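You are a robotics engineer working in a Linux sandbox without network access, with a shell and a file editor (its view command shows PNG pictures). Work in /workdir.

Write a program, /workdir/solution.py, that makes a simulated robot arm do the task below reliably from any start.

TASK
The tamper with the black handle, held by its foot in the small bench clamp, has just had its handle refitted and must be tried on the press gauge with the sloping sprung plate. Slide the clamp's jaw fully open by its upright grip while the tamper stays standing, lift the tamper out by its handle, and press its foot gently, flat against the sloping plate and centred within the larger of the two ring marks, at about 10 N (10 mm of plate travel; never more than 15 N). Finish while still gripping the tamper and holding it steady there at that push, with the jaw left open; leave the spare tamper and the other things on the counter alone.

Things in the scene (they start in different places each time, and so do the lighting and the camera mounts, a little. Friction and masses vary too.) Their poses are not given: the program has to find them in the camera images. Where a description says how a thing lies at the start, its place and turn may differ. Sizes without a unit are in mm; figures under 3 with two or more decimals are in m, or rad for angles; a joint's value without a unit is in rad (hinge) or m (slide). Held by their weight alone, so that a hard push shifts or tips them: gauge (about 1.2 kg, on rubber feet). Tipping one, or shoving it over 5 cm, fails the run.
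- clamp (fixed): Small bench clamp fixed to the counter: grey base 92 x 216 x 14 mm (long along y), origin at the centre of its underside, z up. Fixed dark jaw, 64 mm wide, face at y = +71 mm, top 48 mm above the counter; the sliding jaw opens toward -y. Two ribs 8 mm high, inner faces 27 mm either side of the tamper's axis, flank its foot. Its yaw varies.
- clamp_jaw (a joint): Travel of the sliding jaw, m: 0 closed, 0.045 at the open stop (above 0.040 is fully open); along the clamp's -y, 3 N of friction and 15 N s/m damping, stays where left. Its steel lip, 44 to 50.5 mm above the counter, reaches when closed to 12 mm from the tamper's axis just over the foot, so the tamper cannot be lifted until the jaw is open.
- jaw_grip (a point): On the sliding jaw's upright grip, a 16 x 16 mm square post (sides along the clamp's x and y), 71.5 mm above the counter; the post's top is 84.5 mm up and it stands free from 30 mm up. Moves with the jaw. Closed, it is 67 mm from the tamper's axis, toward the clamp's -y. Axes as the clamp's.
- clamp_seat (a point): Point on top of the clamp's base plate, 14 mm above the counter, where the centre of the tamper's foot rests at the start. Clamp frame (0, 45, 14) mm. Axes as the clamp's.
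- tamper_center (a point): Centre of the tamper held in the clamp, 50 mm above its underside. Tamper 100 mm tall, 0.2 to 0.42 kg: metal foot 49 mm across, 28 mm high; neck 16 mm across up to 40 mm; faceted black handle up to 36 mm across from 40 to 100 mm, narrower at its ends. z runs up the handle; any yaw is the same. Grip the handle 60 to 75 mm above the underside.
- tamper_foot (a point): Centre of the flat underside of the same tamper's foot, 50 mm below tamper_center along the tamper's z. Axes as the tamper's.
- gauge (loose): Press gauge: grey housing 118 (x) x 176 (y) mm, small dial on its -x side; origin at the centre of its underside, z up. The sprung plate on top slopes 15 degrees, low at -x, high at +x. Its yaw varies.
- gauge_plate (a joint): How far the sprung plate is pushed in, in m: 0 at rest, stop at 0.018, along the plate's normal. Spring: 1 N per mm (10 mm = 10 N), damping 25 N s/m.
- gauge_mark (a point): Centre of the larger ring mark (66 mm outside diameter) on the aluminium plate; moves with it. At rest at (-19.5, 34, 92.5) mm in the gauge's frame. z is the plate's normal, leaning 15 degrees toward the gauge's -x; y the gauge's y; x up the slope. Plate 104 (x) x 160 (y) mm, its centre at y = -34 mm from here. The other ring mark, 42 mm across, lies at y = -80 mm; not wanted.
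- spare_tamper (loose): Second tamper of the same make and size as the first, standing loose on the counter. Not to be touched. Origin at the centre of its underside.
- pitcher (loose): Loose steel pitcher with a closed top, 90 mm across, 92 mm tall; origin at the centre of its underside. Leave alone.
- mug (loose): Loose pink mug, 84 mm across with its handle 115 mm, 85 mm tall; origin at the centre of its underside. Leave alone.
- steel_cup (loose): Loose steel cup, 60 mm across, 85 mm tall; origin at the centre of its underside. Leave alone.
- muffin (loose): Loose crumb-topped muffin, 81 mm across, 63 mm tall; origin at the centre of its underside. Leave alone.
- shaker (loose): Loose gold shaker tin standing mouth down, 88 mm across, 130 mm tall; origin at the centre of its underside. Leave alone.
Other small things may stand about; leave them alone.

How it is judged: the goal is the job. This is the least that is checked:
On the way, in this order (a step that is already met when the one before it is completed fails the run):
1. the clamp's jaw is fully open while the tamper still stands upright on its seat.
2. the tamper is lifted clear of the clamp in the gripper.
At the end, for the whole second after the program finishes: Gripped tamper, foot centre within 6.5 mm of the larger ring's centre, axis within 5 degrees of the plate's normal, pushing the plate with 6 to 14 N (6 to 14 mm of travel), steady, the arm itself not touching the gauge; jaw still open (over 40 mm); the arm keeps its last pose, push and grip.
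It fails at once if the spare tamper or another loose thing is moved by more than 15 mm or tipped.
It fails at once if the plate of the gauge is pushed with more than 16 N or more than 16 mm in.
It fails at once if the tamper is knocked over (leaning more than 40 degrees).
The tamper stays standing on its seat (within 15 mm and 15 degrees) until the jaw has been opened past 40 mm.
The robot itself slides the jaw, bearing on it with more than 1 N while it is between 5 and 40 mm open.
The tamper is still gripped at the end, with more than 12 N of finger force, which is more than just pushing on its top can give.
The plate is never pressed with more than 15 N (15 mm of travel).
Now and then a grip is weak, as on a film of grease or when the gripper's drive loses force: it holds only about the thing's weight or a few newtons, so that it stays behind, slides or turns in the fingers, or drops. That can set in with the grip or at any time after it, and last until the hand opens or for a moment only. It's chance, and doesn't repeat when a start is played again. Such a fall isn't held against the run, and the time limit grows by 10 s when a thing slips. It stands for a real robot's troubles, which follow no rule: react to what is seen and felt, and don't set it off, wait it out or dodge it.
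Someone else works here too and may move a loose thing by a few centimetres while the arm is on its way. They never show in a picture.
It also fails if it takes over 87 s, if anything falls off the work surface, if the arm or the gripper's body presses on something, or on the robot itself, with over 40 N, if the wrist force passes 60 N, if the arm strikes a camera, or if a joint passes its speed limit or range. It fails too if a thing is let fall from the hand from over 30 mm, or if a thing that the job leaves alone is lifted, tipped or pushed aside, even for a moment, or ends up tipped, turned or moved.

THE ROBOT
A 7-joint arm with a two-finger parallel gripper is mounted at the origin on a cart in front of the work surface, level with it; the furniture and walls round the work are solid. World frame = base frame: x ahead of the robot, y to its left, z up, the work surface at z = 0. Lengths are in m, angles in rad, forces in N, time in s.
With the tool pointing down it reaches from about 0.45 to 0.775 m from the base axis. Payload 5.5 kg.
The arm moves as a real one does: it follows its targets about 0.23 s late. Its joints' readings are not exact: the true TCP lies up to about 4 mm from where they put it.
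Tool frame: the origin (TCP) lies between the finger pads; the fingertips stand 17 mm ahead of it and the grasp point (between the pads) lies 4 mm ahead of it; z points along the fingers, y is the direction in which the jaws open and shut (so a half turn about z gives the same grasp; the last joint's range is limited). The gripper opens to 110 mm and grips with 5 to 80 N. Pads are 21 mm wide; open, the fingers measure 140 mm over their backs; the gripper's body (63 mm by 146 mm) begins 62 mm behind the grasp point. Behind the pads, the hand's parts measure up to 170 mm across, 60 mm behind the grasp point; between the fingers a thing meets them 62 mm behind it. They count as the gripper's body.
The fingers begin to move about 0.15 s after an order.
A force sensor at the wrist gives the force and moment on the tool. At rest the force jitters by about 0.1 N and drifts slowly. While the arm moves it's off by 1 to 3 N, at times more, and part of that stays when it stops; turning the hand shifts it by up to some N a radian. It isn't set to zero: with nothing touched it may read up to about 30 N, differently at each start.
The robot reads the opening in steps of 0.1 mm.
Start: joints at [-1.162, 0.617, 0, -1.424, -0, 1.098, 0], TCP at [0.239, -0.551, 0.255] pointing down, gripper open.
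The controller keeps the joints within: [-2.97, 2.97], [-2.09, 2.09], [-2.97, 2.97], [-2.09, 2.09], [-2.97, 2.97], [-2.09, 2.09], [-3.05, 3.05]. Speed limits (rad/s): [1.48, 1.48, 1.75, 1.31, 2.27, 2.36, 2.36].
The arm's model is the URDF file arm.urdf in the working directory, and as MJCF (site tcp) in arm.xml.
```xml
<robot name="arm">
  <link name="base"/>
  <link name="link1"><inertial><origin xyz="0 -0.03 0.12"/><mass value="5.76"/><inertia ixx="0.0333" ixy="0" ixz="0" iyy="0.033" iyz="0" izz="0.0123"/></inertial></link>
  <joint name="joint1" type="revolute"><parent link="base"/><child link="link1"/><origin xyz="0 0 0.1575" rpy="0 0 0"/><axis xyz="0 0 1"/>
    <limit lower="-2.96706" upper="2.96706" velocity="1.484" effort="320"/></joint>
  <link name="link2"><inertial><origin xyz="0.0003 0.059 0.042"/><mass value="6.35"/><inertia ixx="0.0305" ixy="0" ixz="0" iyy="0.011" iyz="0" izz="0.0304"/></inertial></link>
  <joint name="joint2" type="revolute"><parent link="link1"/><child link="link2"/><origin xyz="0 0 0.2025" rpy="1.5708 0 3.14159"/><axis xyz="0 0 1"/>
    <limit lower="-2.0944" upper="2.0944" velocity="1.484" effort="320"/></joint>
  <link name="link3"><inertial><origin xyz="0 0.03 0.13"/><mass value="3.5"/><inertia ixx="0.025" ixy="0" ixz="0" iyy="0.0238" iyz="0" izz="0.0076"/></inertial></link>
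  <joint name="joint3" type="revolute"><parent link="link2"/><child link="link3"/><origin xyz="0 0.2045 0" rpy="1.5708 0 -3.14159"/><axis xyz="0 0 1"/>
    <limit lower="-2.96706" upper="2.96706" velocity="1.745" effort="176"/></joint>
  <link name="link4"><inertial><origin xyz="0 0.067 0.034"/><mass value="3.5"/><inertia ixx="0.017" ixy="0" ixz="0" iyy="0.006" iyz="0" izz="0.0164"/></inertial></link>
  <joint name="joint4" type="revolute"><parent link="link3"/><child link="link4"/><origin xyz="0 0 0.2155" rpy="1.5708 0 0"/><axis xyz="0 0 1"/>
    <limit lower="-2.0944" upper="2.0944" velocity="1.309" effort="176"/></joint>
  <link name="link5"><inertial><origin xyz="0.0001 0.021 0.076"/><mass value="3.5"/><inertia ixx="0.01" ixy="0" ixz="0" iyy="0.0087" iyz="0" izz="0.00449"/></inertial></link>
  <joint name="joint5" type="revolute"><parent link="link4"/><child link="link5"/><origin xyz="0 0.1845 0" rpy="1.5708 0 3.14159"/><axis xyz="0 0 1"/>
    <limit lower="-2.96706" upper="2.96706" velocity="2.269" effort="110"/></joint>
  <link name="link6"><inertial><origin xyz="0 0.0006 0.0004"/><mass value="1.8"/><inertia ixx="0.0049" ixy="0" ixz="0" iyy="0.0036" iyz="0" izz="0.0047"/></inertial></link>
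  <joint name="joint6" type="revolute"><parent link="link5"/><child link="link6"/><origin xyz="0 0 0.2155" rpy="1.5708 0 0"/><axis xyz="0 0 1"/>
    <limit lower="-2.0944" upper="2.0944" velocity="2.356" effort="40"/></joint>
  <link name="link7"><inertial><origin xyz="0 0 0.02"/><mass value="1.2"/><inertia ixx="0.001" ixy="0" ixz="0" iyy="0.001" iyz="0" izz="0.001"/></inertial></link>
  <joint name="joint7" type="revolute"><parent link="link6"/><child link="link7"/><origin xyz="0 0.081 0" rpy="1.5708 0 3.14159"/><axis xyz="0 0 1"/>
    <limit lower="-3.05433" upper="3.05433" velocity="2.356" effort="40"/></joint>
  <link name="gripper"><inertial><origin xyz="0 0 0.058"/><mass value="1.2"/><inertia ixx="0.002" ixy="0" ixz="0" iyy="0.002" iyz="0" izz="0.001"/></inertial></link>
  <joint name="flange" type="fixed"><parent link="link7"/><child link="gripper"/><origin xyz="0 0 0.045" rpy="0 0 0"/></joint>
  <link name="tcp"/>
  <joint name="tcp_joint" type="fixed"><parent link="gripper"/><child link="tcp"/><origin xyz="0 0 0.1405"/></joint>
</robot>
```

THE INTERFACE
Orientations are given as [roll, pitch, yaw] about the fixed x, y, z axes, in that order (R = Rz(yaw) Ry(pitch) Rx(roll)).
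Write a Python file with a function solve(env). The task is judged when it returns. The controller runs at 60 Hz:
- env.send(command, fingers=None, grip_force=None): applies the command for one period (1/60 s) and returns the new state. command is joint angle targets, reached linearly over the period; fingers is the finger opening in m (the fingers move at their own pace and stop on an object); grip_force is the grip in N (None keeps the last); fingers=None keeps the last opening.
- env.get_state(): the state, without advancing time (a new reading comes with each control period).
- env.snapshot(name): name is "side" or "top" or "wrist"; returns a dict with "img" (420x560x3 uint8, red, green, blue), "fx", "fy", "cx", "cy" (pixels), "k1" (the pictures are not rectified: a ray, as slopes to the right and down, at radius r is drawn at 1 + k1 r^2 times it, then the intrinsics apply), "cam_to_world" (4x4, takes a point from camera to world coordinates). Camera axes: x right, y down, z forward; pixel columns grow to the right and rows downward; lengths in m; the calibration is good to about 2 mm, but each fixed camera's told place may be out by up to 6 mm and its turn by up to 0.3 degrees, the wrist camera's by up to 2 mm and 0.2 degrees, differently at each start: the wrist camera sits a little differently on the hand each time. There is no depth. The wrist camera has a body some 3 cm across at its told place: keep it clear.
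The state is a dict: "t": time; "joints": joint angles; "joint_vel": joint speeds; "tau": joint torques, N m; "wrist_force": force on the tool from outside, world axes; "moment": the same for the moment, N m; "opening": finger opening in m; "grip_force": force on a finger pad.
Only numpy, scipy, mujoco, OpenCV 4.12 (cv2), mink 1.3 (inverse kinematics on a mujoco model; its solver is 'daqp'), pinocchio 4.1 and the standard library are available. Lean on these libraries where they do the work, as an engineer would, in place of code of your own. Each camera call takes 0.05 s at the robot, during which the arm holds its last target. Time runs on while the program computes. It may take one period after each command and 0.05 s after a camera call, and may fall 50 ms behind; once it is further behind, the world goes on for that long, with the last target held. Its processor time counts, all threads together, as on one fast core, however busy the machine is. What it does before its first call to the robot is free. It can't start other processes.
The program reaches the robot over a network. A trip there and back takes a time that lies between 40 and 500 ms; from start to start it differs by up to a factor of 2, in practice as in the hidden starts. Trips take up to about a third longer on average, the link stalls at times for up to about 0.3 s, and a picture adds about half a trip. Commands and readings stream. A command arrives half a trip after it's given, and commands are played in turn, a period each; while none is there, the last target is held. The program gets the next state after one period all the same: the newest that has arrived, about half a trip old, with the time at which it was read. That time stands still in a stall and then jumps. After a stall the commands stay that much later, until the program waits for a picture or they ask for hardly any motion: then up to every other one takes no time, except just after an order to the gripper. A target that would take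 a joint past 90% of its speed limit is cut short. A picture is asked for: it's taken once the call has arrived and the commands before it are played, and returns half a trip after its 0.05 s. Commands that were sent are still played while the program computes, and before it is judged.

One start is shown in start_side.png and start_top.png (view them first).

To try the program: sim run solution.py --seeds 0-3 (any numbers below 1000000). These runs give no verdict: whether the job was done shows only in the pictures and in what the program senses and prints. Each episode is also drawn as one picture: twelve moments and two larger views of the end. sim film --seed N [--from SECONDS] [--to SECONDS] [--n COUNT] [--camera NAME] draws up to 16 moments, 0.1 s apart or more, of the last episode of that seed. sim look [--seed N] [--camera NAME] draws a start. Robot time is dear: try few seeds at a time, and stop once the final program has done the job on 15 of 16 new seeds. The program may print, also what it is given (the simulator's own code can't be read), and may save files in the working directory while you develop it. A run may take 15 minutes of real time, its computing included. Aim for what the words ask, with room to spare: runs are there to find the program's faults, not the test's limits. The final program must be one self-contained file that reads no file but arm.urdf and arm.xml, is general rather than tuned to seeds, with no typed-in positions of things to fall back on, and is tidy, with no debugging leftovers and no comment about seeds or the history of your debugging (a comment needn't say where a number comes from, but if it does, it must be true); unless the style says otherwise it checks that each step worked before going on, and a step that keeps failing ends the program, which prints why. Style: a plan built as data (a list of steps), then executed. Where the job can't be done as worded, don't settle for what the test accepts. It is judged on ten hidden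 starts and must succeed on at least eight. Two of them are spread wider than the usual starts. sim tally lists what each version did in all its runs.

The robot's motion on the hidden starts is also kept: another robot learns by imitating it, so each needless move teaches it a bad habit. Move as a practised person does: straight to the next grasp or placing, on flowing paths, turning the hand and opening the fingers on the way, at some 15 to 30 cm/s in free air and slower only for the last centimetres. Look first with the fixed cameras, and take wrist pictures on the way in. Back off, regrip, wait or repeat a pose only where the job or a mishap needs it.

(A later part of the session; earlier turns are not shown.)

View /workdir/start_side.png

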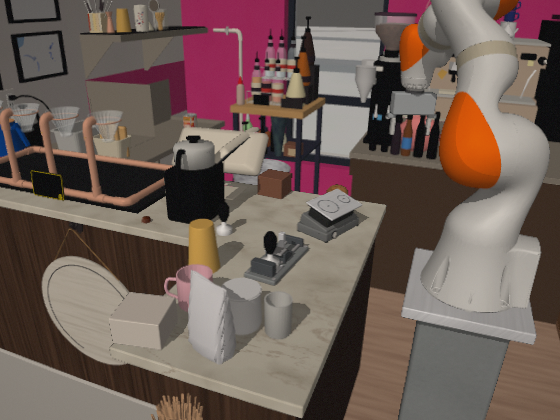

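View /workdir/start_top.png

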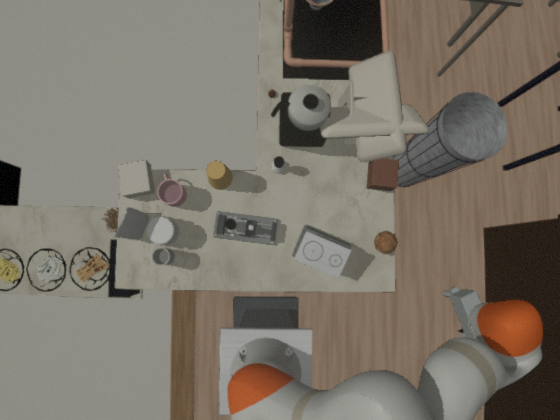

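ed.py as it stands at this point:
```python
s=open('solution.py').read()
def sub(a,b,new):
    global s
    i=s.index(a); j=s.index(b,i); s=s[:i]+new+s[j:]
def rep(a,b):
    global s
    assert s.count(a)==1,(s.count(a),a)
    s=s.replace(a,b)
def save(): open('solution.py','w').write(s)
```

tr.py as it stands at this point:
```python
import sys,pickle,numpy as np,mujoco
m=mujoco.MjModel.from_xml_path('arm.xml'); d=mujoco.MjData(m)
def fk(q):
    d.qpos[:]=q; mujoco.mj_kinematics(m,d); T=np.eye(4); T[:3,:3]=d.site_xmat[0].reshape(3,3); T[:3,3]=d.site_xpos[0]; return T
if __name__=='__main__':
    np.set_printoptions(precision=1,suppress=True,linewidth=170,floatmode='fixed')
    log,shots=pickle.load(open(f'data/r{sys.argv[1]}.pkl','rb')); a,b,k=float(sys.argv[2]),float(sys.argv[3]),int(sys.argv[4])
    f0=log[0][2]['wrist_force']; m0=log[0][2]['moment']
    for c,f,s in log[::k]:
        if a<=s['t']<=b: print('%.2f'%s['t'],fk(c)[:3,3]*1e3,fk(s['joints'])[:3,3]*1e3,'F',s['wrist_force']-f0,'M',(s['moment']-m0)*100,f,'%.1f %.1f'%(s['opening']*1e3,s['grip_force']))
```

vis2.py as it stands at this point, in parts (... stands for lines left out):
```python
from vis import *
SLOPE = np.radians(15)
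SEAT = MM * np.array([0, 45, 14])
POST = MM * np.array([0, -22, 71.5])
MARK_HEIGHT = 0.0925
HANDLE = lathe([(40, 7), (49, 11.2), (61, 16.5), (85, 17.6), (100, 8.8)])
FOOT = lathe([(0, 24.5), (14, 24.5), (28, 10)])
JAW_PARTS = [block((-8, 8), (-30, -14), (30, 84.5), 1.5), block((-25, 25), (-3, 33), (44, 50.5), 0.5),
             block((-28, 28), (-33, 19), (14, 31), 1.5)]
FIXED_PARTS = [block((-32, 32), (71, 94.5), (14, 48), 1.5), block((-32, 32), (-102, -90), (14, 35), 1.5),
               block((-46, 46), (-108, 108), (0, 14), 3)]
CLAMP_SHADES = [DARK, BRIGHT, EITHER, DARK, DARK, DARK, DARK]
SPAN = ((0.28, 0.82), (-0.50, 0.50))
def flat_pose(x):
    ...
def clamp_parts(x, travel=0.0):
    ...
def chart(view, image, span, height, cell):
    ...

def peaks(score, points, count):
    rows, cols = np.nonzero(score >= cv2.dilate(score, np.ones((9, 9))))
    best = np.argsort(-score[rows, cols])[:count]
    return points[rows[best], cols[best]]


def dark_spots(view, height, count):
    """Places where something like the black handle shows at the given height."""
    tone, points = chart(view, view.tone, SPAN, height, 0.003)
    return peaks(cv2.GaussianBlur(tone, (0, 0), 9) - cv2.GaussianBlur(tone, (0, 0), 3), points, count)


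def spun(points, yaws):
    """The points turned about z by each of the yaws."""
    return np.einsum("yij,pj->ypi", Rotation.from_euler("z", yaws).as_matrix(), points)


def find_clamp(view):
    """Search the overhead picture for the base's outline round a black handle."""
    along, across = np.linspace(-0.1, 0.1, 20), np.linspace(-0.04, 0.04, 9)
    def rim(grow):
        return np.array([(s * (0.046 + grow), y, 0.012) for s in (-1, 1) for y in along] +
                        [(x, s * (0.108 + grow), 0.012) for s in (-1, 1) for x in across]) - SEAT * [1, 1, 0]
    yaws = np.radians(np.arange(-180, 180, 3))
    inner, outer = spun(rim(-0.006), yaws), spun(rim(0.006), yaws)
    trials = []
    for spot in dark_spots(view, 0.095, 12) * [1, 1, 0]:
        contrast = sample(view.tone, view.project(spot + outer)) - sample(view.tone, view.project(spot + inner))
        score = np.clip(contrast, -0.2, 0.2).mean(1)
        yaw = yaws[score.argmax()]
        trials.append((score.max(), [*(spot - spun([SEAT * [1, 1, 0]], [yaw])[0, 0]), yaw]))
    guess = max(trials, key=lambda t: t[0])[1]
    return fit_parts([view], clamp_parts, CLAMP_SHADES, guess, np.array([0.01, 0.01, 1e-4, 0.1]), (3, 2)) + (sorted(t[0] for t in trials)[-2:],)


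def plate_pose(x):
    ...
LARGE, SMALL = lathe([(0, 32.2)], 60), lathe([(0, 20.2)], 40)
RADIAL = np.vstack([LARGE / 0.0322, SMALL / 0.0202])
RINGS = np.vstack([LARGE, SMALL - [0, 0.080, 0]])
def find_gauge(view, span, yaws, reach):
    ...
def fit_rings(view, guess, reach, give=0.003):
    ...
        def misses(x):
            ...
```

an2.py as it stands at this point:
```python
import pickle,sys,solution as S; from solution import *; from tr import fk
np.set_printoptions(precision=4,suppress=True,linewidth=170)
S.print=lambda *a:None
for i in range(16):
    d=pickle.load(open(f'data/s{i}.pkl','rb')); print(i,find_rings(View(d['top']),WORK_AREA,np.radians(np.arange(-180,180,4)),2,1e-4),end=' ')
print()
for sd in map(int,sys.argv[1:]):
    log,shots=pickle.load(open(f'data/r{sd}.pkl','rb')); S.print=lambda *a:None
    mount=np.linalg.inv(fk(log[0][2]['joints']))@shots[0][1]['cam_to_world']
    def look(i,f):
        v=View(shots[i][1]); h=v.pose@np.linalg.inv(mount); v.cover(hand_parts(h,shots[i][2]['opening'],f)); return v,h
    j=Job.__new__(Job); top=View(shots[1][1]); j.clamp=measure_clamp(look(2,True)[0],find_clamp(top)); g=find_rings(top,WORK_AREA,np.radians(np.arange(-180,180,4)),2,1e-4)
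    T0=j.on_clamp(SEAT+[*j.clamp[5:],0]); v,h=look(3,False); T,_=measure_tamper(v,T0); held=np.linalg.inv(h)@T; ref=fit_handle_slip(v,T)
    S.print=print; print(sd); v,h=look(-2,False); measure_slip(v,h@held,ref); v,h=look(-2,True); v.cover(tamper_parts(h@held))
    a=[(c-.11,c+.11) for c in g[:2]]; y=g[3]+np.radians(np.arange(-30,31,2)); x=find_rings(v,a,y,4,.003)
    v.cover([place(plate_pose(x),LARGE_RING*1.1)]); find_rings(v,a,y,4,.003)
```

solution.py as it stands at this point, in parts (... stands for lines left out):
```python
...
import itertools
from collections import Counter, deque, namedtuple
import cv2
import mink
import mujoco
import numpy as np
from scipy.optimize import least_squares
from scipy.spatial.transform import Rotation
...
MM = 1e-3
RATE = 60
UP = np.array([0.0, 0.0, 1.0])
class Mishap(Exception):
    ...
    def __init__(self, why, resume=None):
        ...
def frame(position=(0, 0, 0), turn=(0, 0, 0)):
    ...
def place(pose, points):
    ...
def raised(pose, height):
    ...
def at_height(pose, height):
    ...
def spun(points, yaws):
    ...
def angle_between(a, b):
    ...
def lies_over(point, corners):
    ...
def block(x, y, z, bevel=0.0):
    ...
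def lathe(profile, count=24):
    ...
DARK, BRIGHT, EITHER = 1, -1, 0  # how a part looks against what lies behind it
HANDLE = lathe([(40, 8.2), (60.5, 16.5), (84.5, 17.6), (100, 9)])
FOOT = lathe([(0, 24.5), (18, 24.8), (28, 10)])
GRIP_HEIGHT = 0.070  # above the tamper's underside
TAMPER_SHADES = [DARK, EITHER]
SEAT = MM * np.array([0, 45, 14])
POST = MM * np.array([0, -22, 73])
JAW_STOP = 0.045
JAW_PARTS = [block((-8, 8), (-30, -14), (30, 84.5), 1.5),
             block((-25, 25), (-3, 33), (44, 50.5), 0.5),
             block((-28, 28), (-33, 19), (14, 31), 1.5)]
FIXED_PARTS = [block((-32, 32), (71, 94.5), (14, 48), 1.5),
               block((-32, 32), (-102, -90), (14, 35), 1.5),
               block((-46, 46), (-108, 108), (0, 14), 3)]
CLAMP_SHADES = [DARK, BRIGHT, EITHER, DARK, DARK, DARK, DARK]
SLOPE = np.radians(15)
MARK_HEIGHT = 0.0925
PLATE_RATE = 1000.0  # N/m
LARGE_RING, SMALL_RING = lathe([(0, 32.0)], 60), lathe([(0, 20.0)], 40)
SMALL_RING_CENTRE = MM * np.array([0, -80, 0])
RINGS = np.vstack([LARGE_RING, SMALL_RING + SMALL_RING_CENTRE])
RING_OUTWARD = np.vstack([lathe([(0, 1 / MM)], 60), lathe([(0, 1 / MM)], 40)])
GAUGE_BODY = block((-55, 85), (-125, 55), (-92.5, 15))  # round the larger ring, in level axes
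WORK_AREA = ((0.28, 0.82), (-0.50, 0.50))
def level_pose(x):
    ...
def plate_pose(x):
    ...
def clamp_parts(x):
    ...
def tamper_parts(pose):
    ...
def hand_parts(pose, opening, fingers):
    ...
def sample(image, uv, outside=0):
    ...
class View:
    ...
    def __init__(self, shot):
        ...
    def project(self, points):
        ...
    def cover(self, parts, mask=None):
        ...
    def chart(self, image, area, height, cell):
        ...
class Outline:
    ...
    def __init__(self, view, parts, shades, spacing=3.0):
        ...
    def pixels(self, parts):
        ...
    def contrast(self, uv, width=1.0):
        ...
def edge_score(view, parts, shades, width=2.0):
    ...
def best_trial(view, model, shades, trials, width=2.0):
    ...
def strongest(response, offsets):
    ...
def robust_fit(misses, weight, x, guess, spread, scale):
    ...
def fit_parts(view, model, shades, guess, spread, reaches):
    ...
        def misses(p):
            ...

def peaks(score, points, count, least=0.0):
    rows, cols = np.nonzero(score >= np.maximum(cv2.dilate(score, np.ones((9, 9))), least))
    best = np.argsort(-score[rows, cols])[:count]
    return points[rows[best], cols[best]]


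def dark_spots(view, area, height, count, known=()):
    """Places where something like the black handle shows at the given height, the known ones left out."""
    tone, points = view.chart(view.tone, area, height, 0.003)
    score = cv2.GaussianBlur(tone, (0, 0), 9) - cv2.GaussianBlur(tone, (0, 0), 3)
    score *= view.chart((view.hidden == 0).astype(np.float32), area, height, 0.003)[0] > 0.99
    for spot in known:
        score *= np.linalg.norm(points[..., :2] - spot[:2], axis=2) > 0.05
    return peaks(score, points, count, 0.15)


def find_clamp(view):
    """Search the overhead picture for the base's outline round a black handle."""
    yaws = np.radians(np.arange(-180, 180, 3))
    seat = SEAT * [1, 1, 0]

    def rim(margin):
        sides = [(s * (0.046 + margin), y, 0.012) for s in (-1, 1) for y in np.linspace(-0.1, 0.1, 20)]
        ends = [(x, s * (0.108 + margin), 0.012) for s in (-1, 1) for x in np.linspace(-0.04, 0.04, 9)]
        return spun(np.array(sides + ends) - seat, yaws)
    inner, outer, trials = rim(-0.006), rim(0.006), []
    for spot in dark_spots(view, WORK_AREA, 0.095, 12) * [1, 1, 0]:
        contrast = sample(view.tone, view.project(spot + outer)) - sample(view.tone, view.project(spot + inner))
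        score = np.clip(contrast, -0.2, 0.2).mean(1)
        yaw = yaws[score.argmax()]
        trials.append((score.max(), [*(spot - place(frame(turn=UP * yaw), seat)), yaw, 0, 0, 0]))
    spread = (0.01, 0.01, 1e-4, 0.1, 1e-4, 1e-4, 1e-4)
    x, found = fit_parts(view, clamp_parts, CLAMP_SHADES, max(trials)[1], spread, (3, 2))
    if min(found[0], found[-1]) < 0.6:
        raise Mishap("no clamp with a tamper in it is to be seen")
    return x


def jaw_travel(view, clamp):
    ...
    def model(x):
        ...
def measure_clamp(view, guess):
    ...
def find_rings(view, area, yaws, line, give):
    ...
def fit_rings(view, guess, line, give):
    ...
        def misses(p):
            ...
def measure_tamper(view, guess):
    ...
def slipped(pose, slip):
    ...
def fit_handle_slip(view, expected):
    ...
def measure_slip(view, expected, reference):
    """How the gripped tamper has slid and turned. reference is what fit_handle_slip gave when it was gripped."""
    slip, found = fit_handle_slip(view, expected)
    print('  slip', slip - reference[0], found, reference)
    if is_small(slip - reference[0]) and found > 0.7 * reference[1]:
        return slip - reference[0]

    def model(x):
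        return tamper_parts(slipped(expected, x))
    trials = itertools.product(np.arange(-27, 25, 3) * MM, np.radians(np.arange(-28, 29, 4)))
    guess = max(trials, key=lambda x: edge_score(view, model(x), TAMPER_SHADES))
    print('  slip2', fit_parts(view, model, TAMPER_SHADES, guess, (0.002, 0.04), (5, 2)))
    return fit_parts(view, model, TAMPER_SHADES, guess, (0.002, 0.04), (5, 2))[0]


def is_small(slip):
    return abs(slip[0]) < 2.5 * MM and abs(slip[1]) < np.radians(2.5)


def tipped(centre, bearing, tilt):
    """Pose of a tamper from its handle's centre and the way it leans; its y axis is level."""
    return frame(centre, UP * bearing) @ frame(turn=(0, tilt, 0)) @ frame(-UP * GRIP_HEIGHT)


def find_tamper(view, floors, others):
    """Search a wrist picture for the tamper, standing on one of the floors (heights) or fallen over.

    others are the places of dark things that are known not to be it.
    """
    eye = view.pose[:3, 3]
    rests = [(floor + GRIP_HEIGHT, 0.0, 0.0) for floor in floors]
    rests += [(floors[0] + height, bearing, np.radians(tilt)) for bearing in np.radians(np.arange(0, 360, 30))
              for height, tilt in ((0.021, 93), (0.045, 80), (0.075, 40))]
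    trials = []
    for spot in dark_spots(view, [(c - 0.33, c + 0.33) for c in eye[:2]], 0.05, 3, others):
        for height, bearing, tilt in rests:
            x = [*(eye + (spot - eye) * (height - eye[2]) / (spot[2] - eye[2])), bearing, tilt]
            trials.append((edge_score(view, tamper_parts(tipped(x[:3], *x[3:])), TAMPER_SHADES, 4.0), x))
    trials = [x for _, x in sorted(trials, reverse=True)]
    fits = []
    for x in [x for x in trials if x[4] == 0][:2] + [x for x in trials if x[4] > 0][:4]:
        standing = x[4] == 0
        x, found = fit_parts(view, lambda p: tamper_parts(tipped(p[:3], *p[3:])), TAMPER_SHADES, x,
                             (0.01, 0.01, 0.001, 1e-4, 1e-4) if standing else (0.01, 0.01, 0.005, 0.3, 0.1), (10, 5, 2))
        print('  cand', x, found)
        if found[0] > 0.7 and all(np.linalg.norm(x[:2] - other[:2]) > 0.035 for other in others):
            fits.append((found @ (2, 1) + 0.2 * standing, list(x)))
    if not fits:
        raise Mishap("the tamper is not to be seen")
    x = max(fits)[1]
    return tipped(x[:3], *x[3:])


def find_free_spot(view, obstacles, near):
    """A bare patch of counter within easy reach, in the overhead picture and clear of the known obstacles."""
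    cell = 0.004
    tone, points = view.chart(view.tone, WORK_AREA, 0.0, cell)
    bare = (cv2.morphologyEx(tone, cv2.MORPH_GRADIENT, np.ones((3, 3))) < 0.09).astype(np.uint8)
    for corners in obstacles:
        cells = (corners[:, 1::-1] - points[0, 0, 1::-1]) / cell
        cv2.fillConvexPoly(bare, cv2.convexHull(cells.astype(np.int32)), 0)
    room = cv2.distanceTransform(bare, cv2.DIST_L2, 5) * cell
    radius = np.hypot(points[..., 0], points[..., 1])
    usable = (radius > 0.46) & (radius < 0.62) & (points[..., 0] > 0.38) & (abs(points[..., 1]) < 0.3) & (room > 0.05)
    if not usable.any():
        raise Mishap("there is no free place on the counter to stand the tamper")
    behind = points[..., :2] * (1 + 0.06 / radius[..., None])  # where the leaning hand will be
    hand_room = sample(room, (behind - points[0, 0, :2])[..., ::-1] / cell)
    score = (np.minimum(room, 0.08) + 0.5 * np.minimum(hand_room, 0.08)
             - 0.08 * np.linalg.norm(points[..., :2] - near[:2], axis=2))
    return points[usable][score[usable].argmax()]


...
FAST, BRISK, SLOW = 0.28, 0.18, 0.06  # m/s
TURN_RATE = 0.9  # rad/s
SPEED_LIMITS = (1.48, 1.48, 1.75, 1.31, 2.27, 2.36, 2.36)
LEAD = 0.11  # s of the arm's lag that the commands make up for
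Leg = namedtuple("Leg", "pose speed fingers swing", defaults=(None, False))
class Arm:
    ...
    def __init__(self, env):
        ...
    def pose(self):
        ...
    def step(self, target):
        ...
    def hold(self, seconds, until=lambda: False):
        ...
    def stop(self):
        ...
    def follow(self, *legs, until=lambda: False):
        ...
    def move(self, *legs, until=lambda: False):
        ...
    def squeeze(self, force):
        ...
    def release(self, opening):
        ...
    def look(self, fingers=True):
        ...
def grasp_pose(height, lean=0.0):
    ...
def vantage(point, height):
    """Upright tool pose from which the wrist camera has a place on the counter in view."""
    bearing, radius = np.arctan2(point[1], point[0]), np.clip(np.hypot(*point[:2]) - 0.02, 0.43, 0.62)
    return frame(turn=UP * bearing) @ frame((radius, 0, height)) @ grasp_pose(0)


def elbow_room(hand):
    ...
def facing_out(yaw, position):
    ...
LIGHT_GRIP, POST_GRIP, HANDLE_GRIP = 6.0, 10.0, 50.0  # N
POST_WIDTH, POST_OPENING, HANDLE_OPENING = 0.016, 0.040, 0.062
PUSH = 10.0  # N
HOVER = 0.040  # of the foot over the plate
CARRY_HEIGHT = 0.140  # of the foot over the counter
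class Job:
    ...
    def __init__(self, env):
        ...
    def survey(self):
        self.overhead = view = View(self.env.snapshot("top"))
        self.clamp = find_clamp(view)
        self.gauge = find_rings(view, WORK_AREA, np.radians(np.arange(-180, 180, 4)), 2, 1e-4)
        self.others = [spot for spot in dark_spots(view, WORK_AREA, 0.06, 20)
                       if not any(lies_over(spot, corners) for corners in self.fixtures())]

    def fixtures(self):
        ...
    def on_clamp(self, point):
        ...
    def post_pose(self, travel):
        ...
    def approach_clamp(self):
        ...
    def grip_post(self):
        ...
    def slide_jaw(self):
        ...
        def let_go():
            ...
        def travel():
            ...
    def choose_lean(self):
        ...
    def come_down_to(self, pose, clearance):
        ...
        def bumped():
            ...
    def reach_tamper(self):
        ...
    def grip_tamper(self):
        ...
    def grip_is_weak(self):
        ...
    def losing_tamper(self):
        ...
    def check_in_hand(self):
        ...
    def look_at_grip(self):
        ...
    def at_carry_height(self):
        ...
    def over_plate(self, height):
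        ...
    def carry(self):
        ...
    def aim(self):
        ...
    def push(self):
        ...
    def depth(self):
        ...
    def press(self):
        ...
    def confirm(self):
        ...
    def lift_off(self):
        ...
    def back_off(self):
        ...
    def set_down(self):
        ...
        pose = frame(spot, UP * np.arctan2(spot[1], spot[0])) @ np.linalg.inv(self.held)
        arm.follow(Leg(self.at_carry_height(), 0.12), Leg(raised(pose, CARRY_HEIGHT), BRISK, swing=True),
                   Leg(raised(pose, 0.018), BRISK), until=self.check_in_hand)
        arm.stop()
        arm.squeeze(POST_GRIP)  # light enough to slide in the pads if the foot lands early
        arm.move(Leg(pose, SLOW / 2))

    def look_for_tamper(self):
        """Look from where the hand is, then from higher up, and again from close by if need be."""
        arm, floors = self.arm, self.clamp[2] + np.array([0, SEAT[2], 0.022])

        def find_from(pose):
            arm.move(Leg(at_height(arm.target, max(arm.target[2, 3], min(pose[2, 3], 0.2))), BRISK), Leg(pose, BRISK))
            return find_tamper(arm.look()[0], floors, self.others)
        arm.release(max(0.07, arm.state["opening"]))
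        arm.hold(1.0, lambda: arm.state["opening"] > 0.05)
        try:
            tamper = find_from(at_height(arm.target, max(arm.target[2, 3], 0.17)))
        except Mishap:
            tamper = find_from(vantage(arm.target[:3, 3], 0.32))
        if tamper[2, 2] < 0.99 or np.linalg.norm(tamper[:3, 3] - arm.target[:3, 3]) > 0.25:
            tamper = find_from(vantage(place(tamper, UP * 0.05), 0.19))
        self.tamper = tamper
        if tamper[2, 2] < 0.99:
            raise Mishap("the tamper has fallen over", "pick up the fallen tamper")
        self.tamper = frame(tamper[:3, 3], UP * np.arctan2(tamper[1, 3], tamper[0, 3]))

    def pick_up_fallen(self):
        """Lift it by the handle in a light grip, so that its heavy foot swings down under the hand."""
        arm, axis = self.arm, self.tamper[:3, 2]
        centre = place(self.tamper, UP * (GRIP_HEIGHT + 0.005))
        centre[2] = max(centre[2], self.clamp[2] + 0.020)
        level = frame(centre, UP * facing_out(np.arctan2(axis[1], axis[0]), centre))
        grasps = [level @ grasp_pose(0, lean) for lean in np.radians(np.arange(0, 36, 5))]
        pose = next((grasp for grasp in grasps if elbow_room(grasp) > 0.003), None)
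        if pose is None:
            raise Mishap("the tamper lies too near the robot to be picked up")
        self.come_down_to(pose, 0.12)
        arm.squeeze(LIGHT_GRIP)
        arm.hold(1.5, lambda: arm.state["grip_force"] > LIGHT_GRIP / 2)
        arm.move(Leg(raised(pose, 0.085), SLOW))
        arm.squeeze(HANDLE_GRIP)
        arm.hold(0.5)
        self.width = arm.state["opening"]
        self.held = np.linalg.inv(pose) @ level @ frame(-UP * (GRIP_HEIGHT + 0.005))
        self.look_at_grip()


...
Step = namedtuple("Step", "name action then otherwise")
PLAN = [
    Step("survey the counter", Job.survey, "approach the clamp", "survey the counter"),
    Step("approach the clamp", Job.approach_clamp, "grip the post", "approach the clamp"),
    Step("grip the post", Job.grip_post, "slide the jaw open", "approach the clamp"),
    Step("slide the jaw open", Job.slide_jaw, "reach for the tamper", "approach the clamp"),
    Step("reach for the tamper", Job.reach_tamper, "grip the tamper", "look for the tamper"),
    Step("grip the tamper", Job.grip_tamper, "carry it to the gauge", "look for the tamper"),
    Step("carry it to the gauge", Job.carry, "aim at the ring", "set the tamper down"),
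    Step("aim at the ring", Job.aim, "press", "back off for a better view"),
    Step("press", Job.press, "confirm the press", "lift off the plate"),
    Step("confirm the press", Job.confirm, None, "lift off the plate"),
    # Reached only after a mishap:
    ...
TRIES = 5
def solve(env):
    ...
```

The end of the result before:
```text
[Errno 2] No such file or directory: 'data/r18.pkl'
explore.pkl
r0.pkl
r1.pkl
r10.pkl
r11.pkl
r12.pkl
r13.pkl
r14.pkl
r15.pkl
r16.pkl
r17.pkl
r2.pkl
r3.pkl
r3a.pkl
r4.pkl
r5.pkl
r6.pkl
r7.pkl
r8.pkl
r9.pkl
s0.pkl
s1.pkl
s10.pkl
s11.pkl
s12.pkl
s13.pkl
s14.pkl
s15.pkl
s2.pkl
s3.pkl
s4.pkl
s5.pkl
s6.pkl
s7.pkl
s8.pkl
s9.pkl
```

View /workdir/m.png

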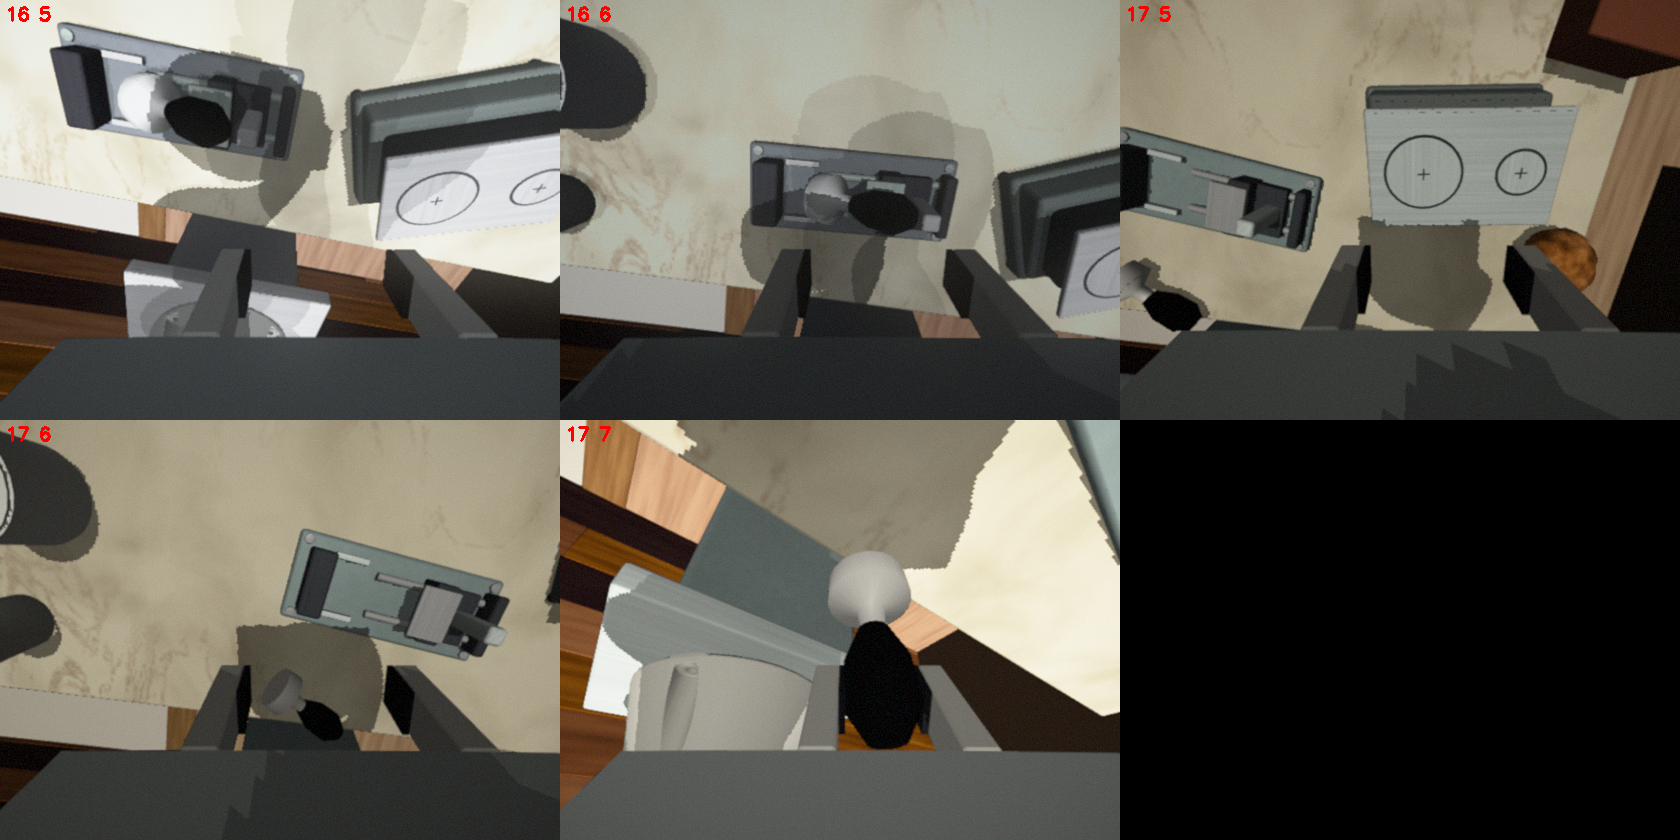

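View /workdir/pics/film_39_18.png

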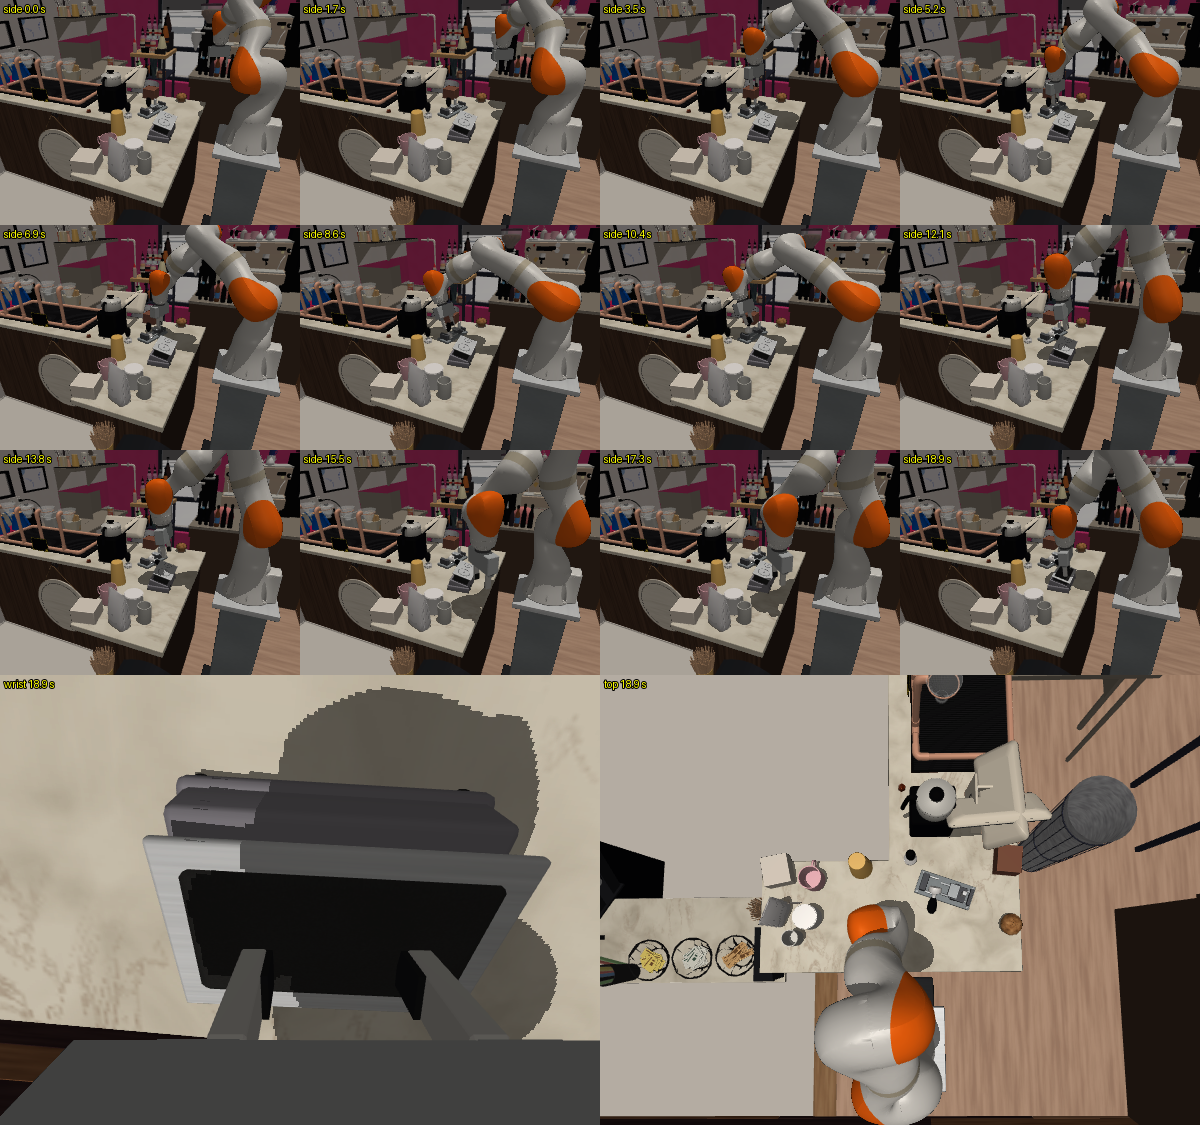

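```bash
cd /workdir; python - <<'E'
from ed import *
sub("def find_tamper","def find_free_spot",'''def handle_blobs(view):
    """World places of the dark egg shapes in a picture, each at the distance where it is as wide as the handle."""
    places = []
    for level in np.log(25 + np.array([10, 16, 24, 36, 52])):
        dark = cv2.morphologyEx(((view.tone < level) & (view.hidden == 0)).astype(np.uint8), cv2.MORPH_OPEN, np.ones((5, 5)))
        for contour in cv2.findContours(dark, cv2.RETR_EXTERNAL, cv2.CHAIN_APPROX_NONE)[0]:
            if len(contour) < 50:
                continue
            centre, axes, _ = cv2.fitEllipse(contour)
            if max(axes) < 2.3 * min(axes) and abs(cv2.contourArea(contour) / (np.pi / 4 * np.prod(axes)) - 1) < 0.06:
                slopes = (centre - view.centre) / view.focal
                ray = np.r_[slopes / (1 + view.k1 * slopes @ slopes), 1]
                point = place(view.pose, ray * view.focal[0] * 0.0335 / min(axes))
                if -0.03 < point[2] < 0.13 and all(np.linalg.norm(point - seen) > 0.03 for seen in places):
                    places.append(point)
    return places


def find_tamper(view, floors, allowed):
    """Search a wrist picture for the tamper, standing on one of the floors (heights) or fallen over."""
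    def model(x):
        return tamper_parts(tipped(x[:3], *x[3:]))
    eye, fits = view.pose[:3, 3], []
    for blob in filter(allowed, handle_blobs(view)):
        def at(height):
            return eye + (blob - eye) * (height - eye[2]) / (blob[2] - eye[2])
        fallen = [[*at(max(blob[2], floors[0] + 0.018)), bearing, tilt]
                  for bearing in np.radians(np.arange(0, 360, 15)) for tilt in np.radians((20, 45, 70, 95))]
        fallen.sort(key=lambda x: -edge_score(view, model(x), TAMPER_SHADES, 3.0))
        starts = [([*at(floor + GRIP_HEIGHT), 0, 0], (0.01, 0.01, 0.001, 1e-4, 1e-4), 0.2) for floor in floors]
        starts += [(x, (0.01, 0.01, 0.008, 0.3, 0.2), 0.0) for x in fallen[:5]]
        for guess, spread, bonus in starts:
            x, found = fit_parts(view, model, TAMPER_SHADES, guess, spread, (8, 4, 2))
            print('  cand', x, found)
            if found[0] > 0.8 and found[1] > 0.15 and x[2] > floors[0] + 0.005 and allowed(x[:3]):
                fits.append((found @ (2, 1) + bonus, list(x)))
    if not fits:
        raise Mishap("the tamper is not to be seen")
    x = max(fits)[1]
    return tipped(x[:3], *x[3:])


''')
sub("def dark_spots","def find_clamp",'''def dark_spots(view, height, count):
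    """Places where something like the black handle shows at the given height in the overhead picture."""
    tone, points = view.chart(view.tone, WORK_AREA, height, 0.003)
    return peaks(cv2.GaussianBlur(tone, (0, 0), 9) - cv2.GaussianBlur(tone, (0, 0), 3), points, count, 0.15)


''')
rep("dark_spots(view, WORK_AREA, 0.095, 12)","dark_spots(view, 0.095, 12)")
rep("dark_spots(view, WORK_AREA, 0.06, 20)","dark_spots(view, 0.07, 20)")
sub("    def look_for_tamper","        self.come_down_to(pose, 0.12)",'''    def could_be_tamper(self, point):
        """Whether a dark thing there is on the counter, and neither the gauge nor something left alone."""
        return (all(low - 0.03 < c < high for c, (low, high) in zip(point, WORK_AREA))
                and not lies_over(point, self.fixtures()[1])
                and all(np.linalg.norm(point[:2] - other[:2]) > 0.04 for other in self.others))

    def look_for_tamper(self):
        """Look from where the hand is, or failing that from high over the work; then from close by if need be."""
        arm, floors = self.arm, self.clamp[2] + np.array([0, SEAT[2]])

        def find_from(pose):
            arm.move(Leg(at_height(arm.target, max(arm.target[2, 3], min(pose[2, 3], 0.2))), BRISK), Leg(pose, BRISK))
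            return find_tamper(arm.look()[0], floors, self.could_be_tamper)
        arm.release(max(0.09, arm.state["opening"]) if arm.target[2, 3] > 0.17 else HANDLE_OPENING + 0.008)
        arm.hold(1.0, lambda: arm.state["opening"] > 0.05)
        try:
            tamper = find_from(at_height(arm.target, max(arm.target[2, 3], 0.17)))
        except Mishap:
            tamper = find_from(vantage((self.clamp[:2] + self.gauge[:2]) / 2, 0.32))
        if tamper[2, 2] < 0.99 or np.linalg.norm(tamper[:3, 3] - arm.target[:3, 3]) > 0.25:
            handle = place(tamper, UP * GRIP_HEIGHT)
            tamper = find_from(vantage(handle, 0.19))
            if np.linalg.norm(place(tamper, UP * GRIP_HEIGHT) - handle) > 0.04:
                raise Mishap("two looks at the tamper do not agree")
        self.tamper = tamper
        if tamper[2, 2] < 0.99:
            raise Mishap("the tamper has fallen over", "pick up the fallen tamper")
        self.tamper = frame(tamper[:3, 3], UP * np.arctan2(tamper[1, 3], tamper[0, 3]))

    def clears_gauge(self, hand):
        points = np.vstack(hand_parts(hand @ frame(UP * 0.011), HANDLE_OPENING, True))
        return not any(lies_over(point, self.fixtures()[1]) for point in points[points[:, 2] < 0.10])

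    def pick_up_fallen(self):
        """Lift it by the handle in a light grip, so that its heavy foot swings down under the hand."""
        arm, axis = self.arm, self.tamper[:3, 2]
        centre = place(self.tamper, UP * (GRIP_HEIGHT + 0.005))
        centre[2] = max(centre[2], self.clamp[2] + 0.020)
        level = frame(centre, UP * facing_out(np.arctan2(axis[1], axis[0]), centre))
        grasps = [level @ grasp_pose(0, np.radians(lean)) for lean in sorted(range(-35, 36, 5), key=abs)]
        pose = next((grasp for grasp in grasps if elbow_room(grasp) > 0.003 and self.clears_gauge(grasp)), None)
        if pose is None:
            raise Mishap("the tamper lies where the hand cannot get at it")
''')
rep("arm.release(max(0.09, arm.state[\"opening\"]) if arm.target[2, 3] > 0.17 else HANDLE_OPENING + 0.008)","arm.release(0.09 if arm.target[2, 3] > 0.17 else HANDLE_OPENING)")
rep("np.hypot(*point[:2]) - 0.02, 0.43, 0.62)","np.hypot(*point[:2]) - 0.02, 0.41, 0.62)")
sub("    trials = itertools.product(np.arange(-27","def is_small",'''    trials = sorted(itertools.product(np.arange(-27, 25, 3) * MM, np.radians(np.arange(-28, 29, 4))),
                    key=lambda x: -edge_score(view, model(x), TAMPER_SHADES))
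    fits = [fit_parts(view, model, TAMPER_SHADES, guess, (0.002, 0.04), (5, 2)) for guess in [slip] + trials[:4]]
    print('  slip2', fits)
    return max(fits, key=lambda fit: fit[1] @ (2, 1))[0]


''')
save()
E
cat > an3.py <<'E'
import pickle,sys,time,solution as S; from solution import *; from tr import fk
np.set_printoptions(precision=3,suppress=True,linewidth=200)
S.print=lambda *a:None; ims=[]
for sd,idx in ((4,(6,7)),(5,(5,)),(6,(5,6,8)),(16,range(5,14)),(17,(5,6,8,11,15)),('3a',(5,)),(1,(2,6)),(2,(2,7))):
    log,shots=pickle.load(open(f'data/r{sd}.pkl','rb'))
    mount=np.linalg.inv(fk(log[0][2]['joints']))@shots[0][1]['cam_to_world']
    class E: snapshot=lambda s,n:shots[1][1]
    j=Job.__new__(Job); j.env=E(); j.survey()
    for i in idx:
        v=View(shots[i][1]); h=v.pose@np.linalg.inv(mount); v.cover(hand_parts(h,shots[i][2]['opening'],True)); t=time.process_time()
        im=shots[i][1]['img'][...,::-1].copy(); cv2.putText(im,f'{sd} {i}',(5,20),0,.6,(0,0,255),2)
        try:
            T=find_tamper(v,[0,.014],j.could_be_tamper); r=(place(T,UP*.07),T[:3,2]); p=tamper_parts(T)
            for u in Outline(v,p,[0,0]).pixels(p): cv2.circle(im,tuple(np.round(u).astype(int)),1,(0,0,255),-1)
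        except Mishap as e: r=None
        print(sd,i,r,round(time.process_time()-t,2),handle_blobs(v)); ims.append(im[:340])
while len(ims)%4: ims.append(ims[0]*0)
cv2.imwrite('m.png',np.vstack([np.hstack(ims[i:i+4]) for i in range(0,len(ims),4)]))
E
OMP_NUM_THREADS=1 python an3.py
```

View /workdir/m.png

```text
4 6 None 0.02 []
4 7 (array([ 0.458, -0.183,  0.084]), array([-0., -0.,  1.])) 0.52 [array([ 0.459, -0.184,  0.097])]
5 5 (array([ 0.564, -0.152,  0.066]), array([0., 0., 1.])) 0.52 [array([ 0.564, -0.152,  0.073]), array([ 0.693, -0.075,  0.084])]
6 5 (array([ 0.395, -0.033,  0.017]), array([-0.994,  0.089, -0.063])) 0.43 [array([ 0.398, -0.044,  0.037])]
6 6 (array([ 0.396, -0.038,  0.017]), array([-0.993,  0.097, -0.06 ])) 0.88 [array([ 0.389, -0.038,  0.006]), array([ 0.401, -0.037,  0.038])]
6 8 (array([0.439, 0.143, 0.07 ]), array([ 0., -0.,  1.])) 0.32 [array([0.44 , 0.144, 0.08 ])]
16 5 None 0.76 [array([0.406, 0.063, 0.03 ]), array([0.424, 0.049, 0.085])]
16 6 (array([0.421, 0.053, 0.076]), array([ 0.141, -0.781,  0.608])) 0.4 [array([0.421, 0.052, 0.075])]
16 7 None 0.01 []
16 8 None 0.01 []
16 9 (array([0.417, 0.068, 0.095]), array([ 0.119, -0.709,  0.695])) 0.39 [array([0.408, 0.084, 0.107])]
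16 10 None 0.01 [array([0.08 , 0.592, 0.128])]
16 11 None 0.01 []
16 12 None 0.01 []
16 13 None 0.01 []
17 5 (array([0.288, 0.031, 0.013]), array([0.82 , 0.414, 0.395])) 0.73 [array([ 0.332, -0.01 ,  0.066]), array([ 0.35 , -0.028,  0.089])]
17 6 (array([0.289, 0.019, 0.01 ]), array([ 0.222, -0.448,  0.866])) 0.73 [array([0.293, 0.019, 0.017]), array([0.32, 0.03, 0.06])]
17 8 (array([0.424, 0.178, 0.07 ]), array([ 0., -0.,  1.])) 0.36 [array([0.426, 0.178, 0.075])]
17 11 (array([ 0.579, -0.008,  0.07 ]), array([0., 0., 1.])) 0.32 [array([ 0.579, -0.008,  0.079]), array([ 0.706, -0.112,  0.068])]
17 15 (array([ 0.556, -0.01 ,  0.07 ]), array([-0., -0.,  1.])) 0.35 [array([ 0.557, -0.01 ,  0.075])]
3a 5 None 0.01 []
1 2 (array([ 0.416, -0.178,  0.085]), array([ 0., -0.,  1.])) 0.35 [array([ 0.413, -0.176,  0.09 ])]
1 6 None 0.01 []
2 2 (array([ 0.417, -0.063,  0.082]), array([ 0., -0.,  1.])) 0.34 [array([ 0.42 , -0.064,  0.096])]
2 7 None 0.01 [array([0.449, 0.049, 0.122])]
```

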